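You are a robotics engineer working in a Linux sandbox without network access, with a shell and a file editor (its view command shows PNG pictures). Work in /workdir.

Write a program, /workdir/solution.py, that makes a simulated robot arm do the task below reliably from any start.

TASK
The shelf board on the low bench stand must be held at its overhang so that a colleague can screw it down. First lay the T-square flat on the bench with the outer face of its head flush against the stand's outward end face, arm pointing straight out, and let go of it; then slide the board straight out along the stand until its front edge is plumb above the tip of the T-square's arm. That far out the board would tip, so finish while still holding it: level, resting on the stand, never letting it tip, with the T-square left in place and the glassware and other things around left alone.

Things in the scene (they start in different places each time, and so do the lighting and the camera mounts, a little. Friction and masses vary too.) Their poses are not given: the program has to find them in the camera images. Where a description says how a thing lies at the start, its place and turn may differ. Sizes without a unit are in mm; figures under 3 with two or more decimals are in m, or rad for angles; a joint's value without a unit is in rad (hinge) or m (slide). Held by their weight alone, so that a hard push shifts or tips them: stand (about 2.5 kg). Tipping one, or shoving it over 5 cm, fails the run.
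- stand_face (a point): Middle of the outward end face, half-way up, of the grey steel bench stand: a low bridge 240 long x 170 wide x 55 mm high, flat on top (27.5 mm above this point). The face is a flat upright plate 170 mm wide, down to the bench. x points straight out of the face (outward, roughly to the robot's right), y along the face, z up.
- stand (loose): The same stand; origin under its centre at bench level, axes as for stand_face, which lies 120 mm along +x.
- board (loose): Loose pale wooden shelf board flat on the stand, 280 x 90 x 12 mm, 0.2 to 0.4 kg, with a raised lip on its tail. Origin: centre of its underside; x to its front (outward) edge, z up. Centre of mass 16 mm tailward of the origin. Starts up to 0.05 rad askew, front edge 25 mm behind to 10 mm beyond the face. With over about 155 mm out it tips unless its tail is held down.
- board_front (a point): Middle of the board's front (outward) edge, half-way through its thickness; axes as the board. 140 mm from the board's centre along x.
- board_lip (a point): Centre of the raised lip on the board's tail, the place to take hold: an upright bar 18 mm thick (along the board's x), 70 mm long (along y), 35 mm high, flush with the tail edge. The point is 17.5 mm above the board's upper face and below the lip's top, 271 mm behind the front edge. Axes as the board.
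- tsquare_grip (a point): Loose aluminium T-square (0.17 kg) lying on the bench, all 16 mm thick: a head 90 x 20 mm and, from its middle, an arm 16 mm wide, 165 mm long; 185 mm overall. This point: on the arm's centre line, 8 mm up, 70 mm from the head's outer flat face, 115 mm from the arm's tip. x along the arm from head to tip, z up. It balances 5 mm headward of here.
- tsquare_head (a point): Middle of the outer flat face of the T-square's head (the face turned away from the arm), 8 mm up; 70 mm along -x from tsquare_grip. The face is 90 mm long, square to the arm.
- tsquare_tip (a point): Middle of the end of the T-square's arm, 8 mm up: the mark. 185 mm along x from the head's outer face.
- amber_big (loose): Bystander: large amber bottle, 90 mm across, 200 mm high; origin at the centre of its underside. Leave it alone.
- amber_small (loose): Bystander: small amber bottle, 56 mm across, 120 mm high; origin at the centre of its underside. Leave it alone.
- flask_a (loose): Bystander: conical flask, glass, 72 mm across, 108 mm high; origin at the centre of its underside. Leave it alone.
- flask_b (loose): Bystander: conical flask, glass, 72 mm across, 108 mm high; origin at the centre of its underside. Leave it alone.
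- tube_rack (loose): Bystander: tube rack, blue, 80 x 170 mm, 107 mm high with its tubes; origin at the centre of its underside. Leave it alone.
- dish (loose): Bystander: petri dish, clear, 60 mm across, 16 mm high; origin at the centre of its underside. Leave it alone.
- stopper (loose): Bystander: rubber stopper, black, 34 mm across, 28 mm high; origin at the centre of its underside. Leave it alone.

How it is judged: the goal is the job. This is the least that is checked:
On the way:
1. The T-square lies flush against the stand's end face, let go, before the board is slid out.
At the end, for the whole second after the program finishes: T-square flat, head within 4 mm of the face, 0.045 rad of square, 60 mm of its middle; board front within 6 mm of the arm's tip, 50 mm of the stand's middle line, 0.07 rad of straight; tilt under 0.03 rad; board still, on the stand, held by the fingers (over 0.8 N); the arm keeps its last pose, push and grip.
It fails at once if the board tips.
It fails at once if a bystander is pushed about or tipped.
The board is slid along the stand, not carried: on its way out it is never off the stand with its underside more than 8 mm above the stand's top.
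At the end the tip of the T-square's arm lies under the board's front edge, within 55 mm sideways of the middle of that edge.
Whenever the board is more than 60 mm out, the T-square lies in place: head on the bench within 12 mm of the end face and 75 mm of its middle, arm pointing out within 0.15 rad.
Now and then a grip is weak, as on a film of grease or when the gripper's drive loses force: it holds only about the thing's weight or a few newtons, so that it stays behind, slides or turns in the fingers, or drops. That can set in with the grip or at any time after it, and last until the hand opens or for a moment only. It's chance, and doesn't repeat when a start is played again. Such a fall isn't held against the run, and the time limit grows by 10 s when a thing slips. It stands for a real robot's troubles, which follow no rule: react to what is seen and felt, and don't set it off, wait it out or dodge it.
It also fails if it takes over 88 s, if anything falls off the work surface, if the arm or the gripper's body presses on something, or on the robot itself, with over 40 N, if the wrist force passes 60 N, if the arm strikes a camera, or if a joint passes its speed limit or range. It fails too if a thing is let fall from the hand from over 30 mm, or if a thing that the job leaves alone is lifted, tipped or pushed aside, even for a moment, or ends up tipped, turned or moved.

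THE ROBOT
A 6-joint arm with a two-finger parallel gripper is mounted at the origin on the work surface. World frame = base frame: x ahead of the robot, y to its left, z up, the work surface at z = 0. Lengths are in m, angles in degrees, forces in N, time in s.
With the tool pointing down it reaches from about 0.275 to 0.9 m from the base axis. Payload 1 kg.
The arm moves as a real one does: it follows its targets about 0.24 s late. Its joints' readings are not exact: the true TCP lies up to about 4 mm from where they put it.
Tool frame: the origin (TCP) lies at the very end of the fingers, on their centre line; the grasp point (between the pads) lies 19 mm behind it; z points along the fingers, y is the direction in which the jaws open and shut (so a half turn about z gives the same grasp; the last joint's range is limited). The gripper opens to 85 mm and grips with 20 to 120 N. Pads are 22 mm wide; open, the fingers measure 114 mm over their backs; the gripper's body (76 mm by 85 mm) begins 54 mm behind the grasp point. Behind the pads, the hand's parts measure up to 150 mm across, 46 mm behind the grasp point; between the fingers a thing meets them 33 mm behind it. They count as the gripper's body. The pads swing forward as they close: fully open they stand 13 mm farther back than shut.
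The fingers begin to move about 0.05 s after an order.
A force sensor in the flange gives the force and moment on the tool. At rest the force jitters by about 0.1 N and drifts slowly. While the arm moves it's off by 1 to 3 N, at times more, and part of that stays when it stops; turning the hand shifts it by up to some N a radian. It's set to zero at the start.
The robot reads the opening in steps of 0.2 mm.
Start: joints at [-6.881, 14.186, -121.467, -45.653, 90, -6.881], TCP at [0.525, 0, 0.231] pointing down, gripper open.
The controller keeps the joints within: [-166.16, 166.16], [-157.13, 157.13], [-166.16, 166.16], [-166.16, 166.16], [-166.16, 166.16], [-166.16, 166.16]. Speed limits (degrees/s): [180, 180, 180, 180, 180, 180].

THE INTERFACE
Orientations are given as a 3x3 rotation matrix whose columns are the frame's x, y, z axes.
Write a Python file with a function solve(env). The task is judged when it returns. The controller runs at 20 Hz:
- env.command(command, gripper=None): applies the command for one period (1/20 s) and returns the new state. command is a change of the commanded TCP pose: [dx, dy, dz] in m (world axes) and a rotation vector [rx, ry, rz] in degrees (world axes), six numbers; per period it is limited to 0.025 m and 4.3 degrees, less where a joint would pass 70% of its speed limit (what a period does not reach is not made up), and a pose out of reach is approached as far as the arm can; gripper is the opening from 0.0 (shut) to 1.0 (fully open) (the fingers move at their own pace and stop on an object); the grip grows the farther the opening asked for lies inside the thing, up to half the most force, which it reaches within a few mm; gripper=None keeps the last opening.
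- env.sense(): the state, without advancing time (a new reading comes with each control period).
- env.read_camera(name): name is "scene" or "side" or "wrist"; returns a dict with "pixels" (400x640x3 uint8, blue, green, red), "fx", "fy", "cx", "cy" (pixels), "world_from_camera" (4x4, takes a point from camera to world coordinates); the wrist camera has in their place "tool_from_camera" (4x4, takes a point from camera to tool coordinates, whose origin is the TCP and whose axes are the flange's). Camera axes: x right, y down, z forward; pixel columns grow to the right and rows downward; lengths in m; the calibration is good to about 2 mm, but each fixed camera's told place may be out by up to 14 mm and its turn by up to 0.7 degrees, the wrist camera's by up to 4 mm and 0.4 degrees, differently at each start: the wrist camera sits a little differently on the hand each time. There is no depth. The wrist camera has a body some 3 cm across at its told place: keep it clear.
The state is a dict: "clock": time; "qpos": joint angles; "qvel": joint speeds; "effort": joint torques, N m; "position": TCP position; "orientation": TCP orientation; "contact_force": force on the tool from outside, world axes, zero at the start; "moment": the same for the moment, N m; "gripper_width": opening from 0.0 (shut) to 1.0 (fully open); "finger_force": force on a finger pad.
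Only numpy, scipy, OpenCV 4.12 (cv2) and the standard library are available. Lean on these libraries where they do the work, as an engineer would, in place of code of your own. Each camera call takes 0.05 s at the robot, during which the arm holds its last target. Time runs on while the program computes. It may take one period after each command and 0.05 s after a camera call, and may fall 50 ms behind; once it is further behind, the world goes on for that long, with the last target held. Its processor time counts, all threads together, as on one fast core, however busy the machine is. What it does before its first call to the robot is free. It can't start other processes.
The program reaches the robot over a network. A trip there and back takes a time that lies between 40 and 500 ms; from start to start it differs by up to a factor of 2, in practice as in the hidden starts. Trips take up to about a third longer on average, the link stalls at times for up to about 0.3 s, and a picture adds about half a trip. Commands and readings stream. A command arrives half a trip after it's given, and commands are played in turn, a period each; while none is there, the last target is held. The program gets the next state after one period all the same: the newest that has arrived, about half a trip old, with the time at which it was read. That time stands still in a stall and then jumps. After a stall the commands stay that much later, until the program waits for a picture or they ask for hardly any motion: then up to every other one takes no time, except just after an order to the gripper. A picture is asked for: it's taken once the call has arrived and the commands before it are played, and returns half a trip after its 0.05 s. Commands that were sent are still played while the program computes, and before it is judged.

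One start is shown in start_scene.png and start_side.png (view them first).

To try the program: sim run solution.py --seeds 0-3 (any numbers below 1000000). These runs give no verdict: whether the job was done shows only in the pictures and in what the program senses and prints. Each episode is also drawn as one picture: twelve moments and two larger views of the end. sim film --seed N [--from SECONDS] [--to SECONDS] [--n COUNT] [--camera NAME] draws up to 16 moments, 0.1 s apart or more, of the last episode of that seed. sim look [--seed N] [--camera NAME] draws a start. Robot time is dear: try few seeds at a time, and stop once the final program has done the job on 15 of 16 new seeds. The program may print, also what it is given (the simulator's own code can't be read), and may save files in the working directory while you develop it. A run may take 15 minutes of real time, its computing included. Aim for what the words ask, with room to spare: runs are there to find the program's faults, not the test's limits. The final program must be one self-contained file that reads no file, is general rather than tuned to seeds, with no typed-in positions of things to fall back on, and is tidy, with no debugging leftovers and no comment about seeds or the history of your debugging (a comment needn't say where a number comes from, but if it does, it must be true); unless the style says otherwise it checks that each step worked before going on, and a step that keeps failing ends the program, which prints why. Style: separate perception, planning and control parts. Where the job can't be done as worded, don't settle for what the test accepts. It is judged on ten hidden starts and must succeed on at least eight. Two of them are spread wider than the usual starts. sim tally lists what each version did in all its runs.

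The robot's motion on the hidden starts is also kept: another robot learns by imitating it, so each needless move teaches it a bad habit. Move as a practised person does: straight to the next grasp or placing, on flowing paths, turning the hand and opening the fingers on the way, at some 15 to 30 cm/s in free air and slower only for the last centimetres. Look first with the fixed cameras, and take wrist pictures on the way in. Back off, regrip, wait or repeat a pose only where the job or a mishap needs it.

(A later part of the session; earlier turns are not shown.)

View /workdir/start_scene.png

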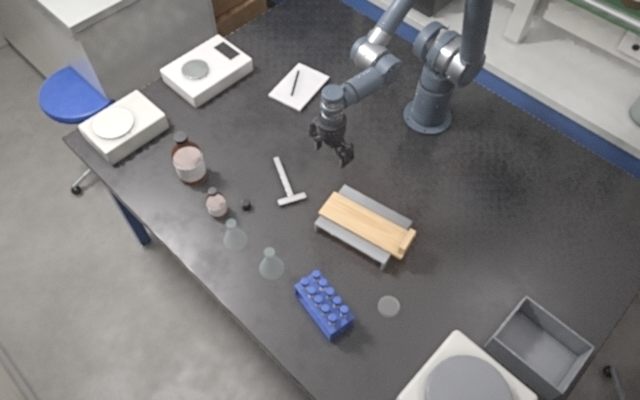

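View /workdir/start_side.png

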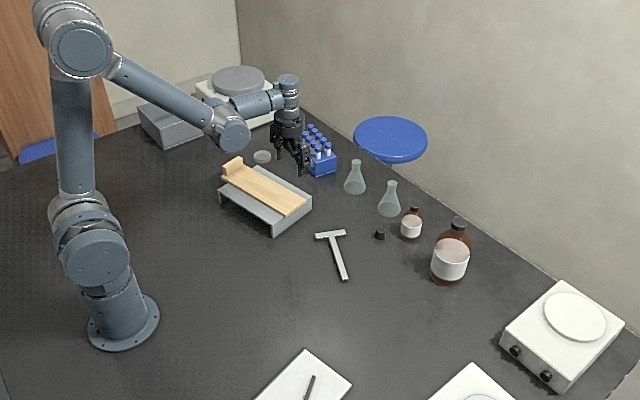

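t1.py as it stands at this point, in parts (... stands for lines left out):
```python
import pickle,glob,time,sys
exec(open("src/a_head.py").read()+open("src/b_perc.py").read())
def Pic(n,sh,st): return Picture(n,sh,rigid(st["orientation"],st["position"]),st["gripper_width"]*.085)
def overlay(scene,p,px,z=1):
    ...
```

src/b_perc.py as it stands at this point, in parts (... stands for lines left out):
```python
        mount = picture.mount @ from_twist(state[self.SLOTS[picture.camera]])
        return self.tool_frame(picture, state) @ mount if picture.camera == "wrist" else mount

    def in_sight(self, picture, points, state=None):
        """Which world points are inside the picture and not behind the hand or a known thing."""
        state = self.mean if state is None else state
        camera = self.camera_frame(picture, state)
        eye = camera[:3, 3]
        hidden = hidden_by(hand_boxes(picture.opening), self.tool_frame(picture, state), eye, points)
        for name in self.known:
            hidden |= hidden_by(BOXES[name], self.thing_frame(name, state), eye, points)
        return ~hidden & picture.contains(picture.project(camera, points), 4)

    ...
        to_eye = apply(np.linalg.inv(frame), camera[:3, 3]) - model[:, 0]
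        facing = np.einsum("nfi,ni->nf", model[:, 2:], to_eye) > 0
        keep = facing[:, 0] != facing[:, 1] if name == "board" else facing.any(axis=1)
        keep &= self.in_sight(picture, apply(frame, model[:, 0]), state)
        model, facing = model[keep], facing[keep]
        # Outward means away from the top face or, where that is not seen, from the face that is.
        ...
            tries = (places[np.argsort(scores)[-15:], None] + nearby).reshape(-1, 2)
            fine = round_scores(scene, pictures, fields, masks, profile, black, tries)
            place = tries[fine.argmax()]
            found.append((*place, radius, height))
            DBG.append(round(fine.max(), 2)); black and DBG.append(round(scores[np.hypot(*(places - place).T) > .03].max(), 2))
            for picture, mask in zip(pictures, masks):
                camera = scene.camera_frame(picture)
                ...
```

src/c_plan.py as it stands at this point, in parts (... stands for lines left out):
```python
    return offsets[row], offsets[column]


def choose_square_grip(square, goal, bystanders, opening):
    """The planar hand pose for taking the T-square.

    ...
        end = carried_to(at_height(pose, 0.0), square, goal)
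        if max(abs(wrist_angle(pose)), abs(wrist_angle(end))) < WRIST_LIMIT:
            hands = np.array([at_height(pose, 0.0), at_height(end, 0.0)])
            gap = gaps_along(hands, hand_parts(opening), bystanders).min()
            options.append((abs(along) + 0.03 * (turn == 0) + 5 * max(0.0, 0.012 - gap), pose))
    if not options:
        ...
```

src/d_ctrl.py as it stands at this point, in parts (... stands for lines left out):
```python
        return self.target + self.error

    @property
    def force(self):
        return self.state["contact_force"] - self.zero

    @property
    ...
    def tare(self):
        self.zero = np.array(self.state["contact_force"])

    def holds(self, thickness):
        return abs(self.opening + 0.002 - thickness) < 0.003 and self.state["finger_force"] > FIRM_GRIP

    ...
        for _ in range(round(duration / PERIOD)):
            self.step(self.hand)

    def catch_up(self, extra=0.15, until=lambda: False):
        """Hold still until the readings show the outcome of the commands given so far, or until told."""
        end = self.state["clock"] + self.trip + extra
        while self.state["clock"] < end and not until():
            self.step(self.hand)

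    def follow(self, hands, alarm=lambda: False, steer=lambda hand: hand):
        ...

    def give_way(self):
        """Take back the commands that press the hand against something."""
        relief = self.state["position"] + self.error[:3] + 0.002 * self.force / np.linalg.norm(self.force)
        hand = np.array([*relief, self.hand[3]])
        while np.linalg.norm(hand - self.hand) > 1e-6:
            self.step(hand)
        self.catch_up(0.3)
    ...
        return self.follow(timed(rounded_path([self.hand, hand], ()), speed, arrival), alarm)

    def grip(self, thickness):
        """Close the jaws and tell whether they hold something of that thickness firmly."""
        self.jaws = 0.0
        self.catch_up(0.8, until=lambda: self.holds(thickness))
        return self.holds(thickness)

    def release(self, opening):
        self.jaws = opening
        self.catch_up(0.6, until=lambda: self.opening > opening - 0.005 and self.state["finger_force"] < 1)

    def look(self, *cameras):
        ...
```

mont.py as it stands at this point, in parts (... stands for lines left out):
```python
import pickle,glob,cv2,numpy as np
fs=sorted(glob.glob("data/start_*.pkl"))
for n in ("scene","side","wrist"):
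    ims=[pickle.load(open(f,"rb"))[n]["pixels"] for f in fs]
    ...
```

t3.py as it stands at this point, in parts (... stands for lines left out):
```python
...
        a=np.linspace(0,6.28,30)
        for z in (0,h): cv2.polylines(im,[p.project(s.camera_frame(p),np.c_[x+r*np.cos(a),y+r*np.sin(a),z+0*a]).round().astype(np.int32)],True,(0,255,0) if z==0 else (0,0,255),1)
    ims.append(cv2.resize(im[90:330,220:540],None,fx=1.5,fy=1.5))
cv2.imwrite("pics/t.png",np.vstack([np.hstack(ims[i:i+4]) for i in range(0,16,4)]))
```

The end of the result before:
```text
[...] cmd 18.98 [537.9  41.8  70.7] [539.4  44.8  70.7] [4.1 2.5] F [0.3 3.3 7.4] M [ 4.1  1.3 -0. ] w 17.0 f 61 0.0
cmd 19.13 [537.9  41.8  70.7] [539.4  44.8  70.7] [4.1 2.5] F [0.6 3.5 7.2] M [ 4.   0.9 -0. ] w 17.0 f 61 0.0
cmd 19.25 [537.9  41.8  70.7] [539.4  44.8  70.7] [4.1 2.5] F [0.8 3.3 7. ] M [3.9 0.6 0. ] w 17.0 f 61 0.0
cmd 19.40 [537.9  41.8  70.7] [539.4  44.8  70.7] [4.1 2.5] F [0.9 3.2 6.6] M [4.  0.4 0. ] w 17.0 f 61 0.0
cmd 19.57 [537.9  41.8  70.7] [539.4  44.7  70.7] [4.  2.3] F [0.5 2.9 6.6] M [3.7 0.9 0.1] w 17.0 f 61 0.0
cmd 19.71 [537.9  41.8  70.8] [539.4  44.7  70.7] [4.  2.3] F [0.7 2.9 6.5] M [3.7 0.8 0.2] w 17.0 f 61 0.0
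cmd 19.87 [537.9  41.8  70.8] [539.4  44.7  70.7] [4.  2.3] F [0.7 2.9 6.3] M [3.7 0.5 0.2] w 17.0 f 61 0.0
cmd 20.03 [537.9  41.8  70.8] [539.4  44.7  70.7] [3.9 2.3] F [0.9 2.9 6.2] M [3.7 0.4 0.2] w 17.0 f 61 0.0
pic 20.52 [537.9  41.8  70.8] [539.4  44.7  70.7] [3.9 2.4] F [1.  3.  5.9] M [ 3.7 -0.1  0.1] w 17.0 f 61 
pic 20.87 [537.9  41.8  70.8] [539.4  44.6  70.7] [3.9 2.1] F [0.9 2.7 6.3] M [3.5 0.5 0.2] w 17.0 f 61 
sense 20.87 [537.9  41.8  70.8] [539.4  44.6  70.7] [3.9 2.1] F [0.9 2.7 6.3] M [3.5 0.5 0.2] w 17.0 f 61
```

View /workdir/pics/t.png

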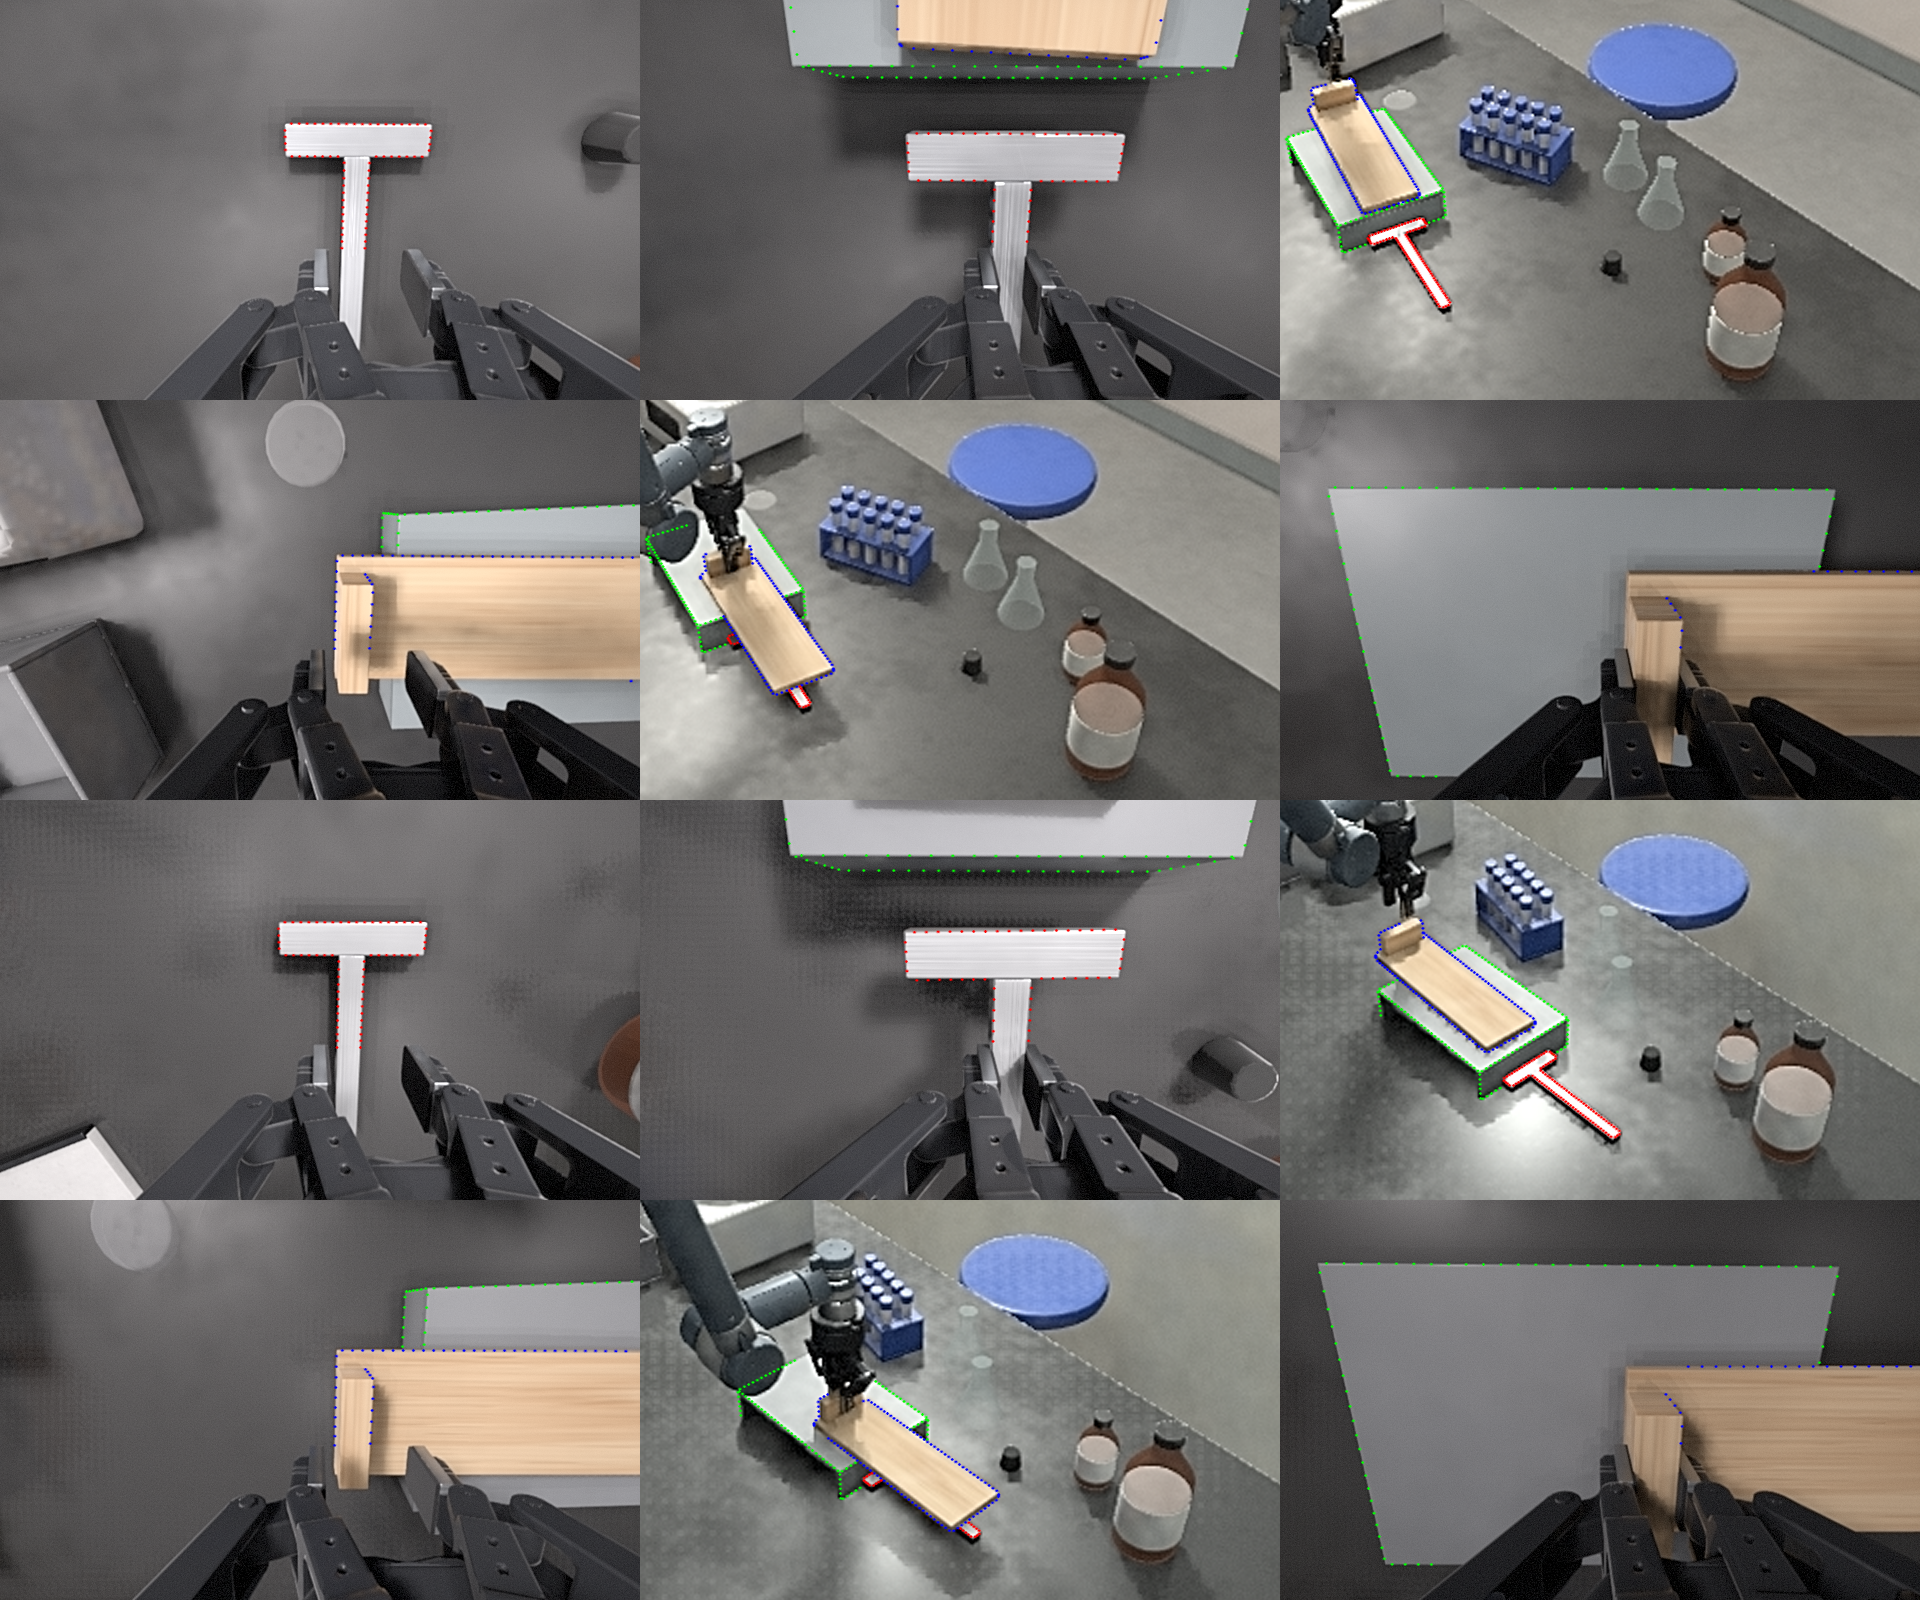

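```bash
cd /workdir; python3 - <<'E'
def edit(f,*pairs):
    s=open(f).read()
    for a,b in pairs:
        assert a in s,a
        s=s.replace(a,b)
    open(f,"w").write(s)
edit("src/b_perc.py",
('''    def in_sight(self, picture, points, state=None):
        """Which world points are inside the picture and not behind the hand or a known thing."""
        state = self.mean if state is None else state
''','''    def in_sight(self, picture, name, points, state):
        """Which world points of a thing are inside the picture and not behind the hand or a known thing."""
'''),
('''        for name in self.known:
            hidden |= hidden_by(BOXES[name], self.thing_frame(name, state), eye, points)''','''        for other in ["board"] if name == "board" else self.known:
            hidden |= hidden_by(BOXES[other], self.thing_frame(other, state), eye, points)'''),
("self.in_sight(picture, apply","self.in_sight(picture, name, apply"),
("            found.append((*place, radius, height))\n","            if fine.max() < 0.3:\n                break\n            found.append((*place, radius, height))\n"))
edit("src/c_plan.py",
("def choose_square_grip(square, goal, bystanders, opening):","def choose_square_grip(square, goal, bystanders, solids, opening):"),
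("hand_parts(opening), bystanders).min()","hand_parts(opening), bystanders, solids).min()"))
edit("src/d_ctrl.py",
('''    @property
    def force(self):''','''    @property
    def actual(self):
        """Where the hand was at the last reading; a sideways load pushes it some mm off its target."""
        return np.array([*self.state["position"], self.target[3]]) + self.error

    @property
    def force(self):'''),
('''        relief = self.state["position"] + self.error[:3] + 0.002 * self.force / np.linalg.norm(self.force)
        hand = np.array([*relief, self.hand[3]])
''','''        hand = self.actual + (*(0.002 * self.force / np.linalg.norm(self.force)), 0.0)
'''),
('''        """Close the jaws and tell whether they hold something of that thickness firmly."""
        self.jaws = 0.0
        self.catch_up(0.8, until=lambda: self.holds(thickness))
''','''        """Close the jaws and tell whether they hold something of that thickness firmly."""
        self.jaws = 0.0
        self.catch_up(0.9, until=lambda: self.holds(thickness))
'''),
("until=lambda: self.opening > opening - 0.005 and self.state[\"finger_force\"] < 1)","until=lambda: self.opening > opening - 0.005 and self.state[\"finger_force\"] < 5)"))
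s=open("src/e_job.py").read()
a=s.index("    def take_square")
s=s[:a]+'''    def descend_and_grip(self, grip, corner_z, z, thickness):
        """Come down over a planar hand pose and close the jaws; a grip that feels weak is taken afresh."""
        arm = self.arm
        opening = arm.jaws
        grip[2] = arm.hand[3] + wrap(grip[2] - arm.hand[3])
        arm.tare()
        path = rounded_path([arm.hand, at_height(grip, corner_z), at_height(grip, z)], (0.02,))
        if not arm.follow(timed(path, 0.15, (0.012, 0.05))):
            return False
        arm.hold(0.15)
        if arm.grip(thickness):
            return True
        print("The grip is not firm; taking hold again.")
        arm.release(opening)
        return arm.grip(thickness)

    def take_square(self):
        grip = self.square_grip()
        held = relative(self.scene.pose("square"), grip)
        self.travel(at_height(grip, HOVER_Z), SQUARE_OPENING)
        if not self.observe(["wrist"], "square"):
            return False
        return self.descend_and_grip(compose(self.scene.pose("square"), *held), 0.04, SQUARE_GRIP_Z, SQUARE_THICK)

    def carry_square(self):
        """Carry the T-square to just before the face, and tell whether it is seen level in the hand there."""
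        arm, scene = self.arm, self.scene
        start = arm.hand
        held = relative(planar(start), scene.pose("square"))
        head_in_view = abs(held[2]) > np.pi / 2
        held[1:] = 0.0, np.pi * head_in_view        # the jaws have centred and aligned it
        end = carried_to(start, compose(planar(start), *held), compose(self.square_goal(), STANDOFF))
        parts = np.vstack([hand_parts(SQUARE_THICK), square_parts(held, -SQUARE_GRIP_Z)])
        path = clear_path(start, at_height(end, start[2] + CARRY_HEIGHT), parts, self.bystanders, self.solids(),
                          CARRY_HEIGHT)
        if not arm.follow(timed(path, 0.22), alarm=arm.is_empty):
            return False
        scene.suppose("square", compose(planar(arm.hand), *held), (0.003, 0.003, 0.02), CARRY_HEIGHT, (0.002, 0.03))
        seen = self.observe(["wrist"] if head_in_view else ["scene", "side", "wrist"], "square")
        rise, pitch = scene.rise_and_pitch("square")
        return seen and not arm.is_empty() and abs(rise - CARRY_HEIGHT) < 0.004 and abs(pitch) < 0.05

    def seat_square(self):
        """Lower the T-square, bring its head up against the face until that is felt, and let go."""
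        arm, scene = self.arm, self.scene
        outward = np.array([*heading(self.face()[2]), 0.0, 0.0])
        seat = at_height(carried_to(arm.hand, scene.pose("square"), self.square_goal()),
                         arm.hand[2] - CARRY_HEIGHT + 0.0004)
        arm.tare()
        path = rounded_path([arm.hand, raised(seat + 0.010 * outward, 0.001), seat - 0.0005 * outward], (0.012,))
        if not arm.follow(timed(path, 0.10, (0.012, 0.025)), alarm=arm.is_empty):
            return False
        for _ in range(5):
            arm.catch_up(0.25, until=lambda: arm.force @ outward[:3] > 3.0)
            dbg(self, "seat", arm.force @ outward[:3], arm.force)
            if arm.is_empty():
                return False
            if arm.force @ outward[:3] > 1.5:
                break
            arm.move(arm.hand - 0.0012 * outward)
        arm.release(RELEASE_OPENING)
        scene.suppose("square", self.square_goal(), (0.004, 0.004, 0.03))
        scene.loosen("stand", (0.0005, 0.0005, 0.002, 0, 0))
        return True

    def lay_square(self):
        """Lay the T-square against the face, and end above the board's lip with its place checked."""
        for _ in range(TRIES):
            if self.take_square() and self.carry_square() and self.seat_square():
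                self.travel(at_height(self.lip_grip(), LIP_HOVER_Z), LIP_OPENING, lift=0.10)
                self.scene.loosen("board", (0.0005, 0.0005, 0.002, 0, 0))
                if not self.observe(["side", "wrist"], "board"):
                    raise StepFailed("the board is not where it was")
                if self.square_in_place() or (self.locate_square() and self.square_in_place()):
                    return
                print("The T-square does not lie flush; laying it again.")
            else:
                print("The T-square slipped; looking for it again.")
                self.let_go_of_square()
                self.locate_square()
        raise StepFailed("the T-square could not be laid against the stand")

    # ---------------------------------------------------------------- the board

    def lip_grip(self):
        pose = compose(self.scene.pose("board"), LIP_X, 0.0, np.pi / 2)
        return np.array([*pose[:2], wrap(pose[2])])

    def board_goal(self):
        """The board's pose with its front edge over the T-square's tip."""
        gap = max(0.0, self.square_offset()[0])
        return compose(self.face(), gap + TIP_X - HEAD_X - FRONT_X, self.board_line)

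    def overhang(self):
        """How far the board is out, going by the hand on its lip."""
        return relative(self.face(), planar(self.arm.actual))[0] + FRONT_X - LIP_X

    def pressed(self, hand):
        """The hand pose with its height steered so that the board is pressed on the stand.

        The press is held back while the lip is still behind the stand, where it would tip the board backward.
        """
        wanted = PRESS if self.overhang() > FRONT_X - LIP_X - 2 * FACE_X + 0.025 else 1.0
        rate = np.clip(PRESS_GAIN * (self.arm.force[2] - wanted), -0.001, 0.001)
        return at_height(planar(hand), max(self.arm.hand[2] + rate * PERIOD, LOWEST_Z))

    def press_down(self, force, speed, until=lambda: False):
        """Sink until the force is felt. If the pads slide on the lip, the fingertips land on the board."""
        arm = self.arm
        floor = LOWEST_Z - fingertip_setback(arm.opening)
        while arm.force[2] < force and not until():
            if arm.hand[2] < floor:
                raise StepFailed("the board is not felt under the fingers")
            arm.step(raised(arm.hand, -speed * PERIOD))

    def renew_grip(self):
        """Take the lip afresh after the grip went weak, with a fingertip on the tail if the board could tip."""
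        arm = self.arm
        print("The grip on the board went weak.")
        arm.catch_up()
        if self.overhang() > SAFE_OVERHANG:
            self.press_down(PRESS + 2, 0.0015, until=lambda: arm.holds(LIP_THICK))
        if arm.holds(LIP_THICK):
            return
        opening = min(max(arm.opening, LIP_THICK) + 0.009, FULL_OPENING)
        regained = fingertip_setback(arm.opening) - fingertip_setback(LIP_THICK)
        arm.release(opening)
        arm.jaws = 0.0
        arm.step(raised(arm.hand, max(regained, 0.0)))
        arm.grip(LIP_THICK)

    def slide_board(self):
        """Slide the held board to the mark and press it down there; False if the grip gave way."""
        arm, scene = self.arm, self.scene
        start = arm.hand
        held = relative(planar(arm.actual), scene.pose("board"))
        end = at_height(carried_to(arm.actual, scene.pose("board"), self.board_goal()), start[2])
        way = np.array([*(end - arm.actual)[:2], 0.0, 0.0])
        way /= np.linalg.norm(way)

        def steer(hand):
            # Friction bends the arm back from its target, so the target leads by that much.
            covered = (arm.actual - start) @ way
            if covered > 0.02:
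                self.drag += 0.15 * (np.clip(-arm.force @ way[:3], 0.0, 7.0) - self.drag)
            return self.pressed(hand + way * ARM_GIVE * self.drag)

        arrived = arm.follow(timed(rounded_path([start, end], ()), 0.10, (0.025, 0.04)),
                             alarm=lambda: not arm.holds(LIP_THICK), steer=steer)
        if arrived:
            arm.catch_up(0.45, until=lambda: not arm.holds(LIP_THICK), steer=self.pressed)
            self.press_down(PRESS - 1.5, 0.0008, until=lambda: not arm.holds(LIP_THICK))
        arrived = arrived and arm.holds(LIP_THICK)
        if not arrived:
            self.renew_grip()
        arm.step(at_height(planar(arm.actual), arm.hand[2]))        # stop pushing
        scene.suppose("board", compose(planar(arm.actual), *held), (0.004, 0.004, 0.02), 0.0, (0.0007, 0.015))
        dbg(self, "slid", arrived, self.drag, arm.target[2], arm.force)
        return arrived

    def board_in_place(self):
        short, sideways, turn = relative(self.board_goal(), self.scene.pose("board"))
        pitch = self.scene.rise_and_pitch("board")[1]
        dbg(self, "end", short, sideways, turn, pitch, self.arm.force)
        return abs(short) < 0.002 and abs(sideways) < 0.008 and abs(turn) < 0.03 and abs(pitch) < 0.022

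    def hold_board_out(self):
        """Take the board by its lip, slide it to the T-square's tip and end holding it there."""
        if not self.descend_and_grip(self.lip_grip(), LIP_TOP + 0.005, LIP_GRIP_Z, LIP_THICK):
            raise StepFailed("the board's lip could not be gripped")
        dbg(self, "lip", self.arm.force, self.arm.target[2])
        for _ in range(TRIES + 1):
            if not self.slide_board():
                continue
            if not self.observe(["side", "wrist"], "board"):
                raise StepFailed("the board was lost from sight")
            if self.board_in_place() and self.arm.holds(LIP_THICK):
                if not self.square_in_place(slack=1.3):
                    raise StepFailed("the T-square has moved from its place")
                return
        raise StepFailed("the board could not be brought to the mark")


def solve(env):
    try:
        job = Job(env)
        job.lay_square()
        job.hold_board_out()
        print("The board is held out at the T-square's tip.")
    except StepFailed as reason:
        print(f"Stopped: {reason}.")
'''
a=s.index("    def find_square_again");b=s.index("    def descend_and_grip")
s=s[:a]+'''    def let_go_of_square(self):
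        """Put down a T-square that is still between the fingers, and lift the hand clear."""
        arm = self.arm
        arm.catch_up()
        if not arm.is_empty() and arm.jaws == 0 and arm.hand[2] > SET_DOWN_Z:
            arm.tare()
            arm.move(at_height(planar(arm.hand), SET_DOWN_Z), 0.04, alarm=lambda: arm.force[2] > 10)
            arm.catch_up()
        arm.release(max(RELEASE_OPENING, arm.jaws))
        arm.move(at_height(planar(arm.hand), max(arm.hand[2], SEARCH_Z)))

    def locate_square(self):
        """Search the whole bench for the T-square."""
        pictures = self.arm.look("scene", "side", "wrist")
        self.scene.suppose("square", find_square(self.scene, pictures), ROUGHLY)
        if not self.fit(pictures, "square"):
            raise StepFailed("the T-square was lost from sight")
        return True

'''+s[b:]
open("src/e_job.py","w").write(s)
edit("src/e_job.py",
('''    def solids(self, *names):
        return [(name, self.scene.pose(name)) for name in names]

    def observe(self, cameras, name):
        """Look, fit the named thing and then everything, and tell whether that thing was seen well."""
        pictures = self.arm.look(*cameras)
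''','''    def solids(self):
        return [(name, self.scene.pose(name)) for name in ("stand", "board")]

    def observe(self, cameras, name):
        return self.fit(self.arm.look(*cameras), name)

    def fit(self, pictures, name):
        """Fit the named thing and then everything to the pictures, and tell whether that thing was seen well."""
'''),
("opening, solids, lift=0.0","opening, lift=0.0"),("self.solids(*solids)","self.solids()"),
("self.bystanders, SQUARE_OPENING)","self.bystanders, self.solids(),\n                                  SQUARE_OPENING)"),
('''    def square_in_place(self):''','''    def square_in_place(self, slack=1.0):'''),
("abs(gap) < 0.0028 and abs(sideways - self.square_line) < 0.012 and abs(turn) < 0.03","max(abs(gap) / 0.0028, abs(sideways - self.square_line) / 0.012, abs(turn) / 0.03) < slack"),
("BOARD_TOP + 0.0025","BOARD_TOP + 0.002"),("CARRY_HEIGHT = 0.040","CARRY_HEIGHT = 0.036\nSET_DOWN_Z = SQUARE_GRIP_Z + 0.010\nSEARCH_Z = 0.13\nLIP_HOVER_Z = LIP_TOP + 0.03\nLOWEST_Z = BOARD_TOP - 0.006\nSAFE_OVERHANG = 0.125\nPRESS_GAIN = 1e-4\nARM_GIVE = 0.0008"),
("        self.bystanders = find","        self.drag = 2.0\n        self.bystanders = find"))
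edit("src/d_ctrl.py",
('''    def holds(self''','''    def is_empty(self):
        return self.opening < 0.008

    def holds(self'''),
('''until=lambda: False):
        """Hold still''','''until=lambda: False, steer=lambda hand: hand):
        """Hold still'''),
('''not until():
            self.step(self.hand)''','''not until():
            self.step(steer(self.hand))'''))
edit("src/a_head.py",("def wrap(",'''def fingertip_setback(opening):
    """How far the fingertips stand behind the TCP at a jaw opening."""
    return 0.013 * (opening / FULL_OPENING) ** 2


def wrap('''))
E
sh mk.sh; sim run probe.py --seeds 100-139 | grep -c ran
cat > t6.py <<'E'
import pickle,glob,time,sys
exec("".join(open("src/"+f).read() for f in ("a_head.py","b_perc.py","c_plan.py","d_ctrl.py","e_job.py")))
np.set_printoptions(precision=3,suppress=True,linewidth=220)
def dbg(*a,**k): pass
class E:
    def __init__(s,d): s.d=d
    def sense(s): return s.d["state"]
    def read_camera(s,n): return s.d[n]
ims=[]
for i,f in enumerate(sorted(glob.glob("data/start_*.pkl"))):
    d=pickle.load(open(f,"rb"));DBG.clear();t=time.process_time()
    try:
        j=Job(E(d));s=j.scene;g=j.square_grip();t1=time.process_time()
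        P=j.arm.look("scene","side","wrist");sup=[round(sorted(s.support([p],n) for p in P)[1],2) for n in s.known]
        t2=time.process_time()
        p1=clear_path(j.arm.hand,at_height(g,HOVER_Z),hand_parts(.036),j.bystanders,j.solids())
        st=at_height(g,.004);held=relative(g,s.pose("square"));end=carried_to(st,s.pose("square"),compose(j.square_goal(),STANDOFF))
        parts=np.vstack([hand_parts(SQUARE_THICK), square_parts(held, -SQUARE_GRIP_Z)])
        p2=clear_path(st,at_height(end,.004+CARRY_HEIGHT),parts,j.bystanders,j.solids(),CARRY_HEIGHT)
        seat=at_height(carried_to(st,s.pose("square"),j.square_goal()),.004)
        p3=clear_path(seat,at_height(j.lip_grip(),LIP_HOVER_Z),hand_parts(.04),j.bystanders,j.solids(),.1)
        G=lambda p,q:round(1e3*gaps_along(p,q,j.bystanders).min())
        print(i,"t %.2f %.2f"%(t1-t,time.process_time()-t2),sup,[float(x) for x in DBG],"lines %.3f %.3f"%(j.square_line,j.board_line),"A" if abs(held[2])>1 else "B","%.3f"%held[0],"gaps",G(p1,hand_parts(.036)),G(st[None],hand_parts(.036)),G(p2,parts),G(seat[None],parts),G(p3,hand_parts(.04)),"zmax %.3f"%p2[:,2].max(),"detour",np.array([np.linalg.norm(np.diff(p[:,:2],axis=0),axis=1).sum()-np.linalg.norm(p[0,:2]-p[-1,:2]) for p in (p1,p2,p3)]))
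        im=d["scene"]["pixels"].copy();p=P[0]
        for x,y,r,h in j.bystanders:
            a=np.linspace(0,6.28,30);cv2.polylines(im,[p.project(s.camera_frame(p),np.c_[x+r*np.cos(a),y+r*np.sin(a),0*a]).round().astype(np.int32)],True,(0,255,0),1)
        for n in s.known:
            for u in s.visible_edges(p,n,s.mean)[1][::2].round().astype(int): im[u[1],u[0]]=(0,0,255)
        cv2.putText(im,str(i),(150,130),0,.6,(0,255,255));ims.append(im[100:350,140:460])
    except StepFailed as e: print(i,"FAIL",e);ims.append(d["scene"]["pixels"][100:350,140:460]//2)
ims=ims[16:]
while len(ims)%6: ims.append(ims[0]*0)
cv2.imwrite("pics/t.png",np.vstack([np.hstack(ims[i:i+6]) for i in range(0,len(ims),6)]))
E
OMP_NUM_THREADS=1 python3 t6.py
```

View /workdir/pics/t.png

```text
40
0 t 0.77 0.00 [0.97, 1.0, 1.0] [0.62, 0.67, 0.59, 0.51, 0.98, 0.58] lines -0.036 -0.010 A -0.005 gaps 167 186 24 23 36 zmax 0.040 detour [0. 0. 0.]
1 t 0.79 0.00 [0.97, 1.0, 1.0] [0.62, 0.65, 0.61, 0.52, 0.75, 0.62] lines 0.000 0.020 A -0.005 gaps 126 126 62 68 56 zmax 0.040 detour [0. 0. 0.]
2 t 0.79 0.00 [0.9, 0.99, 1.0] [0.57, 0.61, 0.59, 0.51, 0.99, 0.6] lines 0.000 0.000 A -0.005 gaps 120 105 101 173 128 zmax 0.040 detour [0. 0. 0.]
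3 t 0.76 0.00 [0.97, 1.0, 1.0] [0.58, 0.45, 0.45, 0.51, 0.91, 0.61] lines 0.000 -0.008 A -0.005 gaps 134 134 93 92 82 zmax 0.040 detour [-0.  0.  0.]
4 t 0.74 0.00 [0.89, 1.0, 1.0] [0.58, 0.66, 0.64, 0.5, 1.04, 0.58] lines 0.000 -0.010 A -0.005 gaps 45 45 45 142 121 zmax 0.040 detour [0. 0. 0.]
5 t 0.74 0.00 [0.9, 0.97, 1.0] [0.61, 0.61, 0.6, 0.45, 0.94, 0.78] lines 0.000 -0.010 A -0.005 gaps 103 103 82 140 131 zmax 0.040 detour [-0.  0.  0.]
6 t 0.73 0.00 [1.0, 1.0, 1.0] [0.58, 0.67, 0.61, 0.55, 0.95, 0.63] lines -0.030 -0.004 B -0.010 gaps 123 123 16 27 26 zmax 0.040 detour [0. 0. 0.]
7 t 0.75 0.00 [0.89, 1.0, 1.0] [0.66, 0.49, 0.41, 0.48, 1.02, 0.68] lines 0.000 0.018 A -0.005 gaps 124 115 63 177 136 zmax 0.040 detour [ 0. -0.  0.]
8 t 0.75 0.00 [0.91, 0.99, 1.0] [0.51, 0.48, 0.48, 0.45, 0.99, 0.57] lines 0.000 -0.006 A -0.005 gaps 140 140 89 100 118 zmax 0.040 detour [0. 0. 0.]
9 t 0.75 0.00 [1.0, 0.94, 1.0] [0.53, 0.64, 0.6, 0.55, 0.94, 0.57] lines -0.006 0.020 A -0.005 gaps 75 75 21 25 64 zmax 0.040 detour [0. 0. 0.]
10 t 0.76 0.00 [0.93, 0.97, 1.0] [0.63, 0.62, 0.58, 0.56, 0.98, 0.54] lines 0.000 -0.012 A -0.005 gaps 125 112 86 160 155 zmax 0.040 detour [0. 0. 0.]
11 t 0.75 0.00 [0.9, 0.98, 1.0] [0.64, 0.62, 0.61, 0.49, 0.88, 0.61] lines 0.000 0.010 A -0.005 gaps 187 208 182 226 166 zmax 0.040 detour [0. 0. 0.]
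12 t 0.76 0.00 [0.98, 0.97, 1.0] [0.51, 0.61, 0.46, 0.41, 0.91, 0.58] lines 0.000 -0.016 A -0.005 gaps 39 39 26 65 55 zmax 0.040 detour [0. 0. 0.]
13 t 0.76 0.00 [0.98, 1.0, 1.0] [0.56, 0.63, 0.58, 0.48, 0.96, 0.61] lines 0.000 0.010 A -0.005 gaps 66 66 28 106 89 zmax 0.040 detour [-0.  0.  0.]
14 t 0.76 0.01 [0.98, 0.98, 1.0] [0.54, 0.54, 0.53, 0.49, 1.04, 0.63] lines 0.040 0.014 A -0.005 gaps 84 57 9 21 24 zmax 0.070 detour [0. 0. 0.]
15 t 0.77 0.00 [0.9, 1.0, 1.0] [0.56, 0.58, 0.58, 0.41, 1.01, 0.7] lines 0.000 -0.016 A -0.005 gaps 88 73 69 225 183 zmax 0.040 detour [-0.  0.  0.]
16 t 0.77 0.00 [0.95, 0.97, 1.0] [0.61, 0.66, 0.64, 0.52, 1.06, 0.61] lines 0.000 0.010 A 0.010 gaps 176 184 140 123 93 zmax 0.040 detour [0. 0. 0.]
17 t 0.76 0.00 [1.0, 1.0, 1.0] [0.58, 0.66, 0.62, 0.59, 0.94, 0.6] lines 0.000 -0.014 A -0.005 gaps 67 67 31 129 134 zmax 0.040 detour [-0.  0.  0.]
18 t 0.73 0.00 [1.0, 0.98, 1.0] [0.57, 0.37, 0.32, 0.37, 1.02, 0.56] lines 0.000 0.014 A -0.005 gaps 160 162 93 94 107 zmax 0.040 detour [0. 0. 0.]
19 t 0.76 0.00 [0.89, 0.98, 1.0] [0.57, 0.56, 0.51, 0.44, 1.02, 0.73] lines 0.000 0.000 A -0.005 gaps 90 75 45 157 152 zmax 0.040 detour [-0. -0.  0.]
20 t 0.76 0.00 [0.9, 0.99, 1.0] [0.63, 0.45, 0.4, 0.32, 1.1, 0.52] lines 0.000 0.008 A -0.005 gaps 76 76 63 169 104 zmax 0.040 detour [-0.  0.  0.]
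21 t 0.74 0.00 [1.0, 1.0, 1.0] [0.53, 0.38, 0.37, 0.51, 1.05, 0.49] lines 0.000 -0.012 A -0.005 gaps 120 123 85 148 141 zmax 0.040 detour [-0.  0.  0.]
22 t 0.72 0.00 [1.0, 0.99, 1.0] [0.58, 0.65, 0.6, 0.52, 0.84, 0.65] lines -0.022 -0.032 A 0.010 gaps 122 116 14 29 28 zmax 0.040 detour [-0.  0.  0.]
23 t 0.72 0.00 [1.0, 1.0, 1.0] [0.59, 0.69, 0.69, 0.49, 0.96, 0.59] lines 0.000 -0.012 A -0.005 gaps 181 181 185 204 197 zmax 0.040 detour [0. 0. 0.]
24 t 0.73 0.00 [0.99, 1.0, 1.0] [0.58, 0.54, 0.51, 0.48, 1.17, 0.71] lines 0.000 -0.012 A -0.005 gaps 84 28 32 216 204 zmax 0.040 detour [0. 0. 0.]
25 t 0.75 0.00 [0.98, 1.0, 1.0] [0.52, 0.49, 0.43, 0.39, 1.02, 0.47] lines 0.000 -0.014 A -0.005 gaps 84 30 34 230 246 zmax 0.040 detour [-0.  0.  0.]
26 t 0.72 0.00 [0.95, 1.0, 1.0] [0.58, 0.55, 0.33, 0.37, 1.14, 0.68] lines -0.026 0.000 A -0.005 gaps 91 90 16 27 26 zmax 0.040 detour [-0.     0.009  0.   ]
27 t 0.73 0.00 [0.97, 1.0, 1.0] [0.52, 0.51, 0.46, 0.39, 1.04, 0.54] lines 0.000 -0.008 A -0.005 gaps 172 183 26 28 28 zmax 0.040 detour [0. 0. 0.]
28 t 0.76 0.00 [0.9, 0.99, 1.0] [0.65, 0.42, 0.39, 0.54, 0.93, 0.61] lines 0.000 -0.004 A -0.005 gaps 119 108 107 167 153 zmax 0.040 detour [0. 0. 0.]
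29 t 0.74 0.00 [0.97, 1.0, 1.0] [0.59, 0.55, 0.4, 0.51, 0.78, 0.66] lines 0.000 0.006 A -0.005 gaps 118 118 56 67 55 zmax 0.040 detour [ 0. -0.  0.]
30 t 0.71 0.00 [0.97, 1.0, 1.0] [0.59, 0.67, 0.63, 0.5, 1.06, 0.62] lines 0.000 0.016 A -0.005 gaps 135 135 92 83 73 zmax 0.040 detour [-0.  0.  0.]
31 t 0.74 0.01 [0.9, 1.0, 1.0] [0.64, 0.5, 0.45, 0.45, 1.06, 0.8] lines 0.000 -0.016 A -0.005 gaps 95 84 16 41 105 zmax 0.070 detour [-0.  0.  0.]
32 t 0.73 0.00 [0.97, 1.0, 1.0] [0.59, 0.57, 0.41, 0.47, 1.15, 0.68] lines 0.000 0.004 A -0.005 gaps 173 174 152 204 201 zmax 0.040 detour [0. 0. 0.]
33 t 0.74 0.00 [0.9, 0.99, 1.0] [0.62, 0.58, 0.51, 0.59, 1.01, 0.62] lines 0.000 -0.012 A -0.005 gaps 144 122 100 177 170 zmax 0.040 detour [-0. -0.  0.]
34 t 0.74 0.00 [0.99, 0.99, 1.0] [0.58, 0.63, 0.62, 0.46, 0.89, 0.68] lines 0.000 -0.010 A -0.005 gaps 148 148 109 109 97 zmax 0.040 detour [-0.  0.  0.]
35 t 0.73 0.00 [1.0, 1.0, 1.0] [0.61, 0.61, 0.59, 0.44, 1.16, 0.54] lines 0.000 -0.026 B 0.005 gaps 35 35 34 79 68 zmax 0.040 detour [ 0. -0.  0.]
36 t 0.75 0.00 [1.0, 1.0, 1.0] [0.55, 0.53, 0.48, 0.44, 1.03, 0.54] lines -0.040 -0.030 A -0.005 gaps 68 28 16 13 41 zmax 0.040 detour [0. 0. 0.]
37 t 0.73 0.00 [0.97, 1.0, 1.0] [0.55, 0.46, 0.43, 0.5, 1.08, 0.56] lines 0.000 -0.006 A -0.005 gaps 119 119 59 62 48 zmax 0.040 detour [-0.  0.  0.]
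38 t 0.72 0.00 [0.94, 0.99, 1.0] [0.54, 0.45, 0.43, 0.45, 0.98, 0.61] lines 0.000 0.008 A -0.005 gaps 117 118 118 156 143 zmax 0.040 detour [0. 0. 0.]
39 t 0.73 0.00 [0.9, 1.0, 1.0] [0.6, 0.42, 0.42, 0.54, 1.1, 0.55] lines 0.000 0.008 A -0.005 gaps 89 89 77 191 159 zmax 0.040 detour [ 0. -0.  0.]
40 t 0.76 0.00 [0.98, 1.0, 1.0] [0.59, 0.56, 0.54, 0.46, 1.14, 0.7] lines 0.000 -0.010 A -0.005 gaps 37 37 29 33 92 zmax 0.040 detour [0. 0. 0.]
41 t 0.74 0.00 [0.89, 0.97, 0.83] [0.57, 0.47, 0.39, 0.5, 0.8, 0.67] lines -0.040 -0.014 A -0.005 gaps 185 192 16 14 28 zmax 0.040 detour [0. 0. 0.]
42 t 0.74 0.00 [1.0, 1.0, 1.0] [0.59, 0.59, 0.54, 0.56, 0.83, 0.54] lines 0.000 0.016 B 0.005 gaps 142 130 18 28 24 zmax 0.040 detour [0. 0. 0.]
43 t 0.74 0.00 [0.99, 1.0, 1.0] [0.6, 0.59, 0.6, 0.45, 0.95, 0.53] lines 0.000 0.008 A -0.005 gaps 168 174 51 60 82 zmax 0.040 detour [0. 0. 0.]
44 t 0.74 0.00 [0.93, 1.0, 1.0] [0.53, 0.59, 0.57, 0.46, 0.95, 0.58] lines 0.000 0.006 A -0.005 gaps 102 92 53 152 150 zmax 0.040 detour [0. 0. 0.]
45 t 0.75 0.00 [0.89, 1.0, 1.0] [0.55, 0.49, 0.49, 0.4, 0.87, 0.6] lines 0.000 0.004 A -0.005 gaps 47 43 43 212 170 zmax 0.040 detour [ 0. -0.  0.]
46 t 0.76 0.00 [0.97, 0.99, 1.0] [0.56, 0.65, 0.62, 0.49, 0.76, 0.52] lines 0.000 -0.004 A -0.005 gaps 148 148 125 195 185 zmax 0.040 detour [ 0. -0.  0.]
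47 t 0.77 0.00 [0.97, 0.99, 1.0] [0.6, 0.63, 0.62, 0.45, 0.9, 0.73] lines 0.000 0.018 A -0.005 gaps 57 57 57 224 202 zmax 0.040 detour [0. 0. 0.]
48 t 0.78 0.00 [0.97, 0.99, 1.0] [0.53, 0.63, 0.58, 0.57, 1.05, 0.59] lines 0.000 -0.018 A -0.005 gaps 171 178 20 38 57 zmax 0.040 detour [0. 0. 0.]
49 t 0.75 0.00 [0.98, 0.98, 1.0] [0.57, 0.6, 0.6, 0.47, 1.09, 0.57] lines 0.000 0.012 A -0.005 gaps 115 115 70 103 100 zmax 0.040 detour [ 0. -0.  0.]
50 t 0.74 0.00 [0.97, 0.99, 1.0] [0.62, 0.65, 0.64, 0.51, 0.9, 0.63] lines 0.000 -0.004 A -0.005 gaps 200 200 97 92 81 zmax 0.040 detour [ 0. -0.  0.]
51 FAIL a bystander leaves no room in front of the stand
52 t 0.72 0.00 [0.97, 0.99, 1.0] [0.56, 0.44, 0.44, 0.47, 0.96, 0.69] lines 0.000 -0.002 A 0.010 gaps 76 76 41 92 82 zmax 0.040 detour [ 0. -0.  0.]
53 t 0.73 0.00 [0.98, 1.0, 1.0] [0.56, 0.65, 0.63, 0.5, 1.08, 0.59] lines 0.000 -0.004 A -0.005 gaps 59 59 59 130 92 zmax 0.040 detour [0. 0. 0.]
54 t 0.71 0.00 [0.98, 1.0, 1.0] [0.65, 0.57, 0.53, 0.42, 1.06, 0.69] lines 0.000 -0.004 A -0.005 gaps 100 100 38 135 129 zmax 0.040 detour [ 0. -0.  0.]
55 t 0.72 0.00 [0.99, 1.0, 1.0] [0.58, 0.57, 0.6, 0.47, 0.94, 0.6] lines 0.000 -0.020 A 0.010 gaps 77 77 24 100 100 zmax 0.040 detour [0. 0. 0.]
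```

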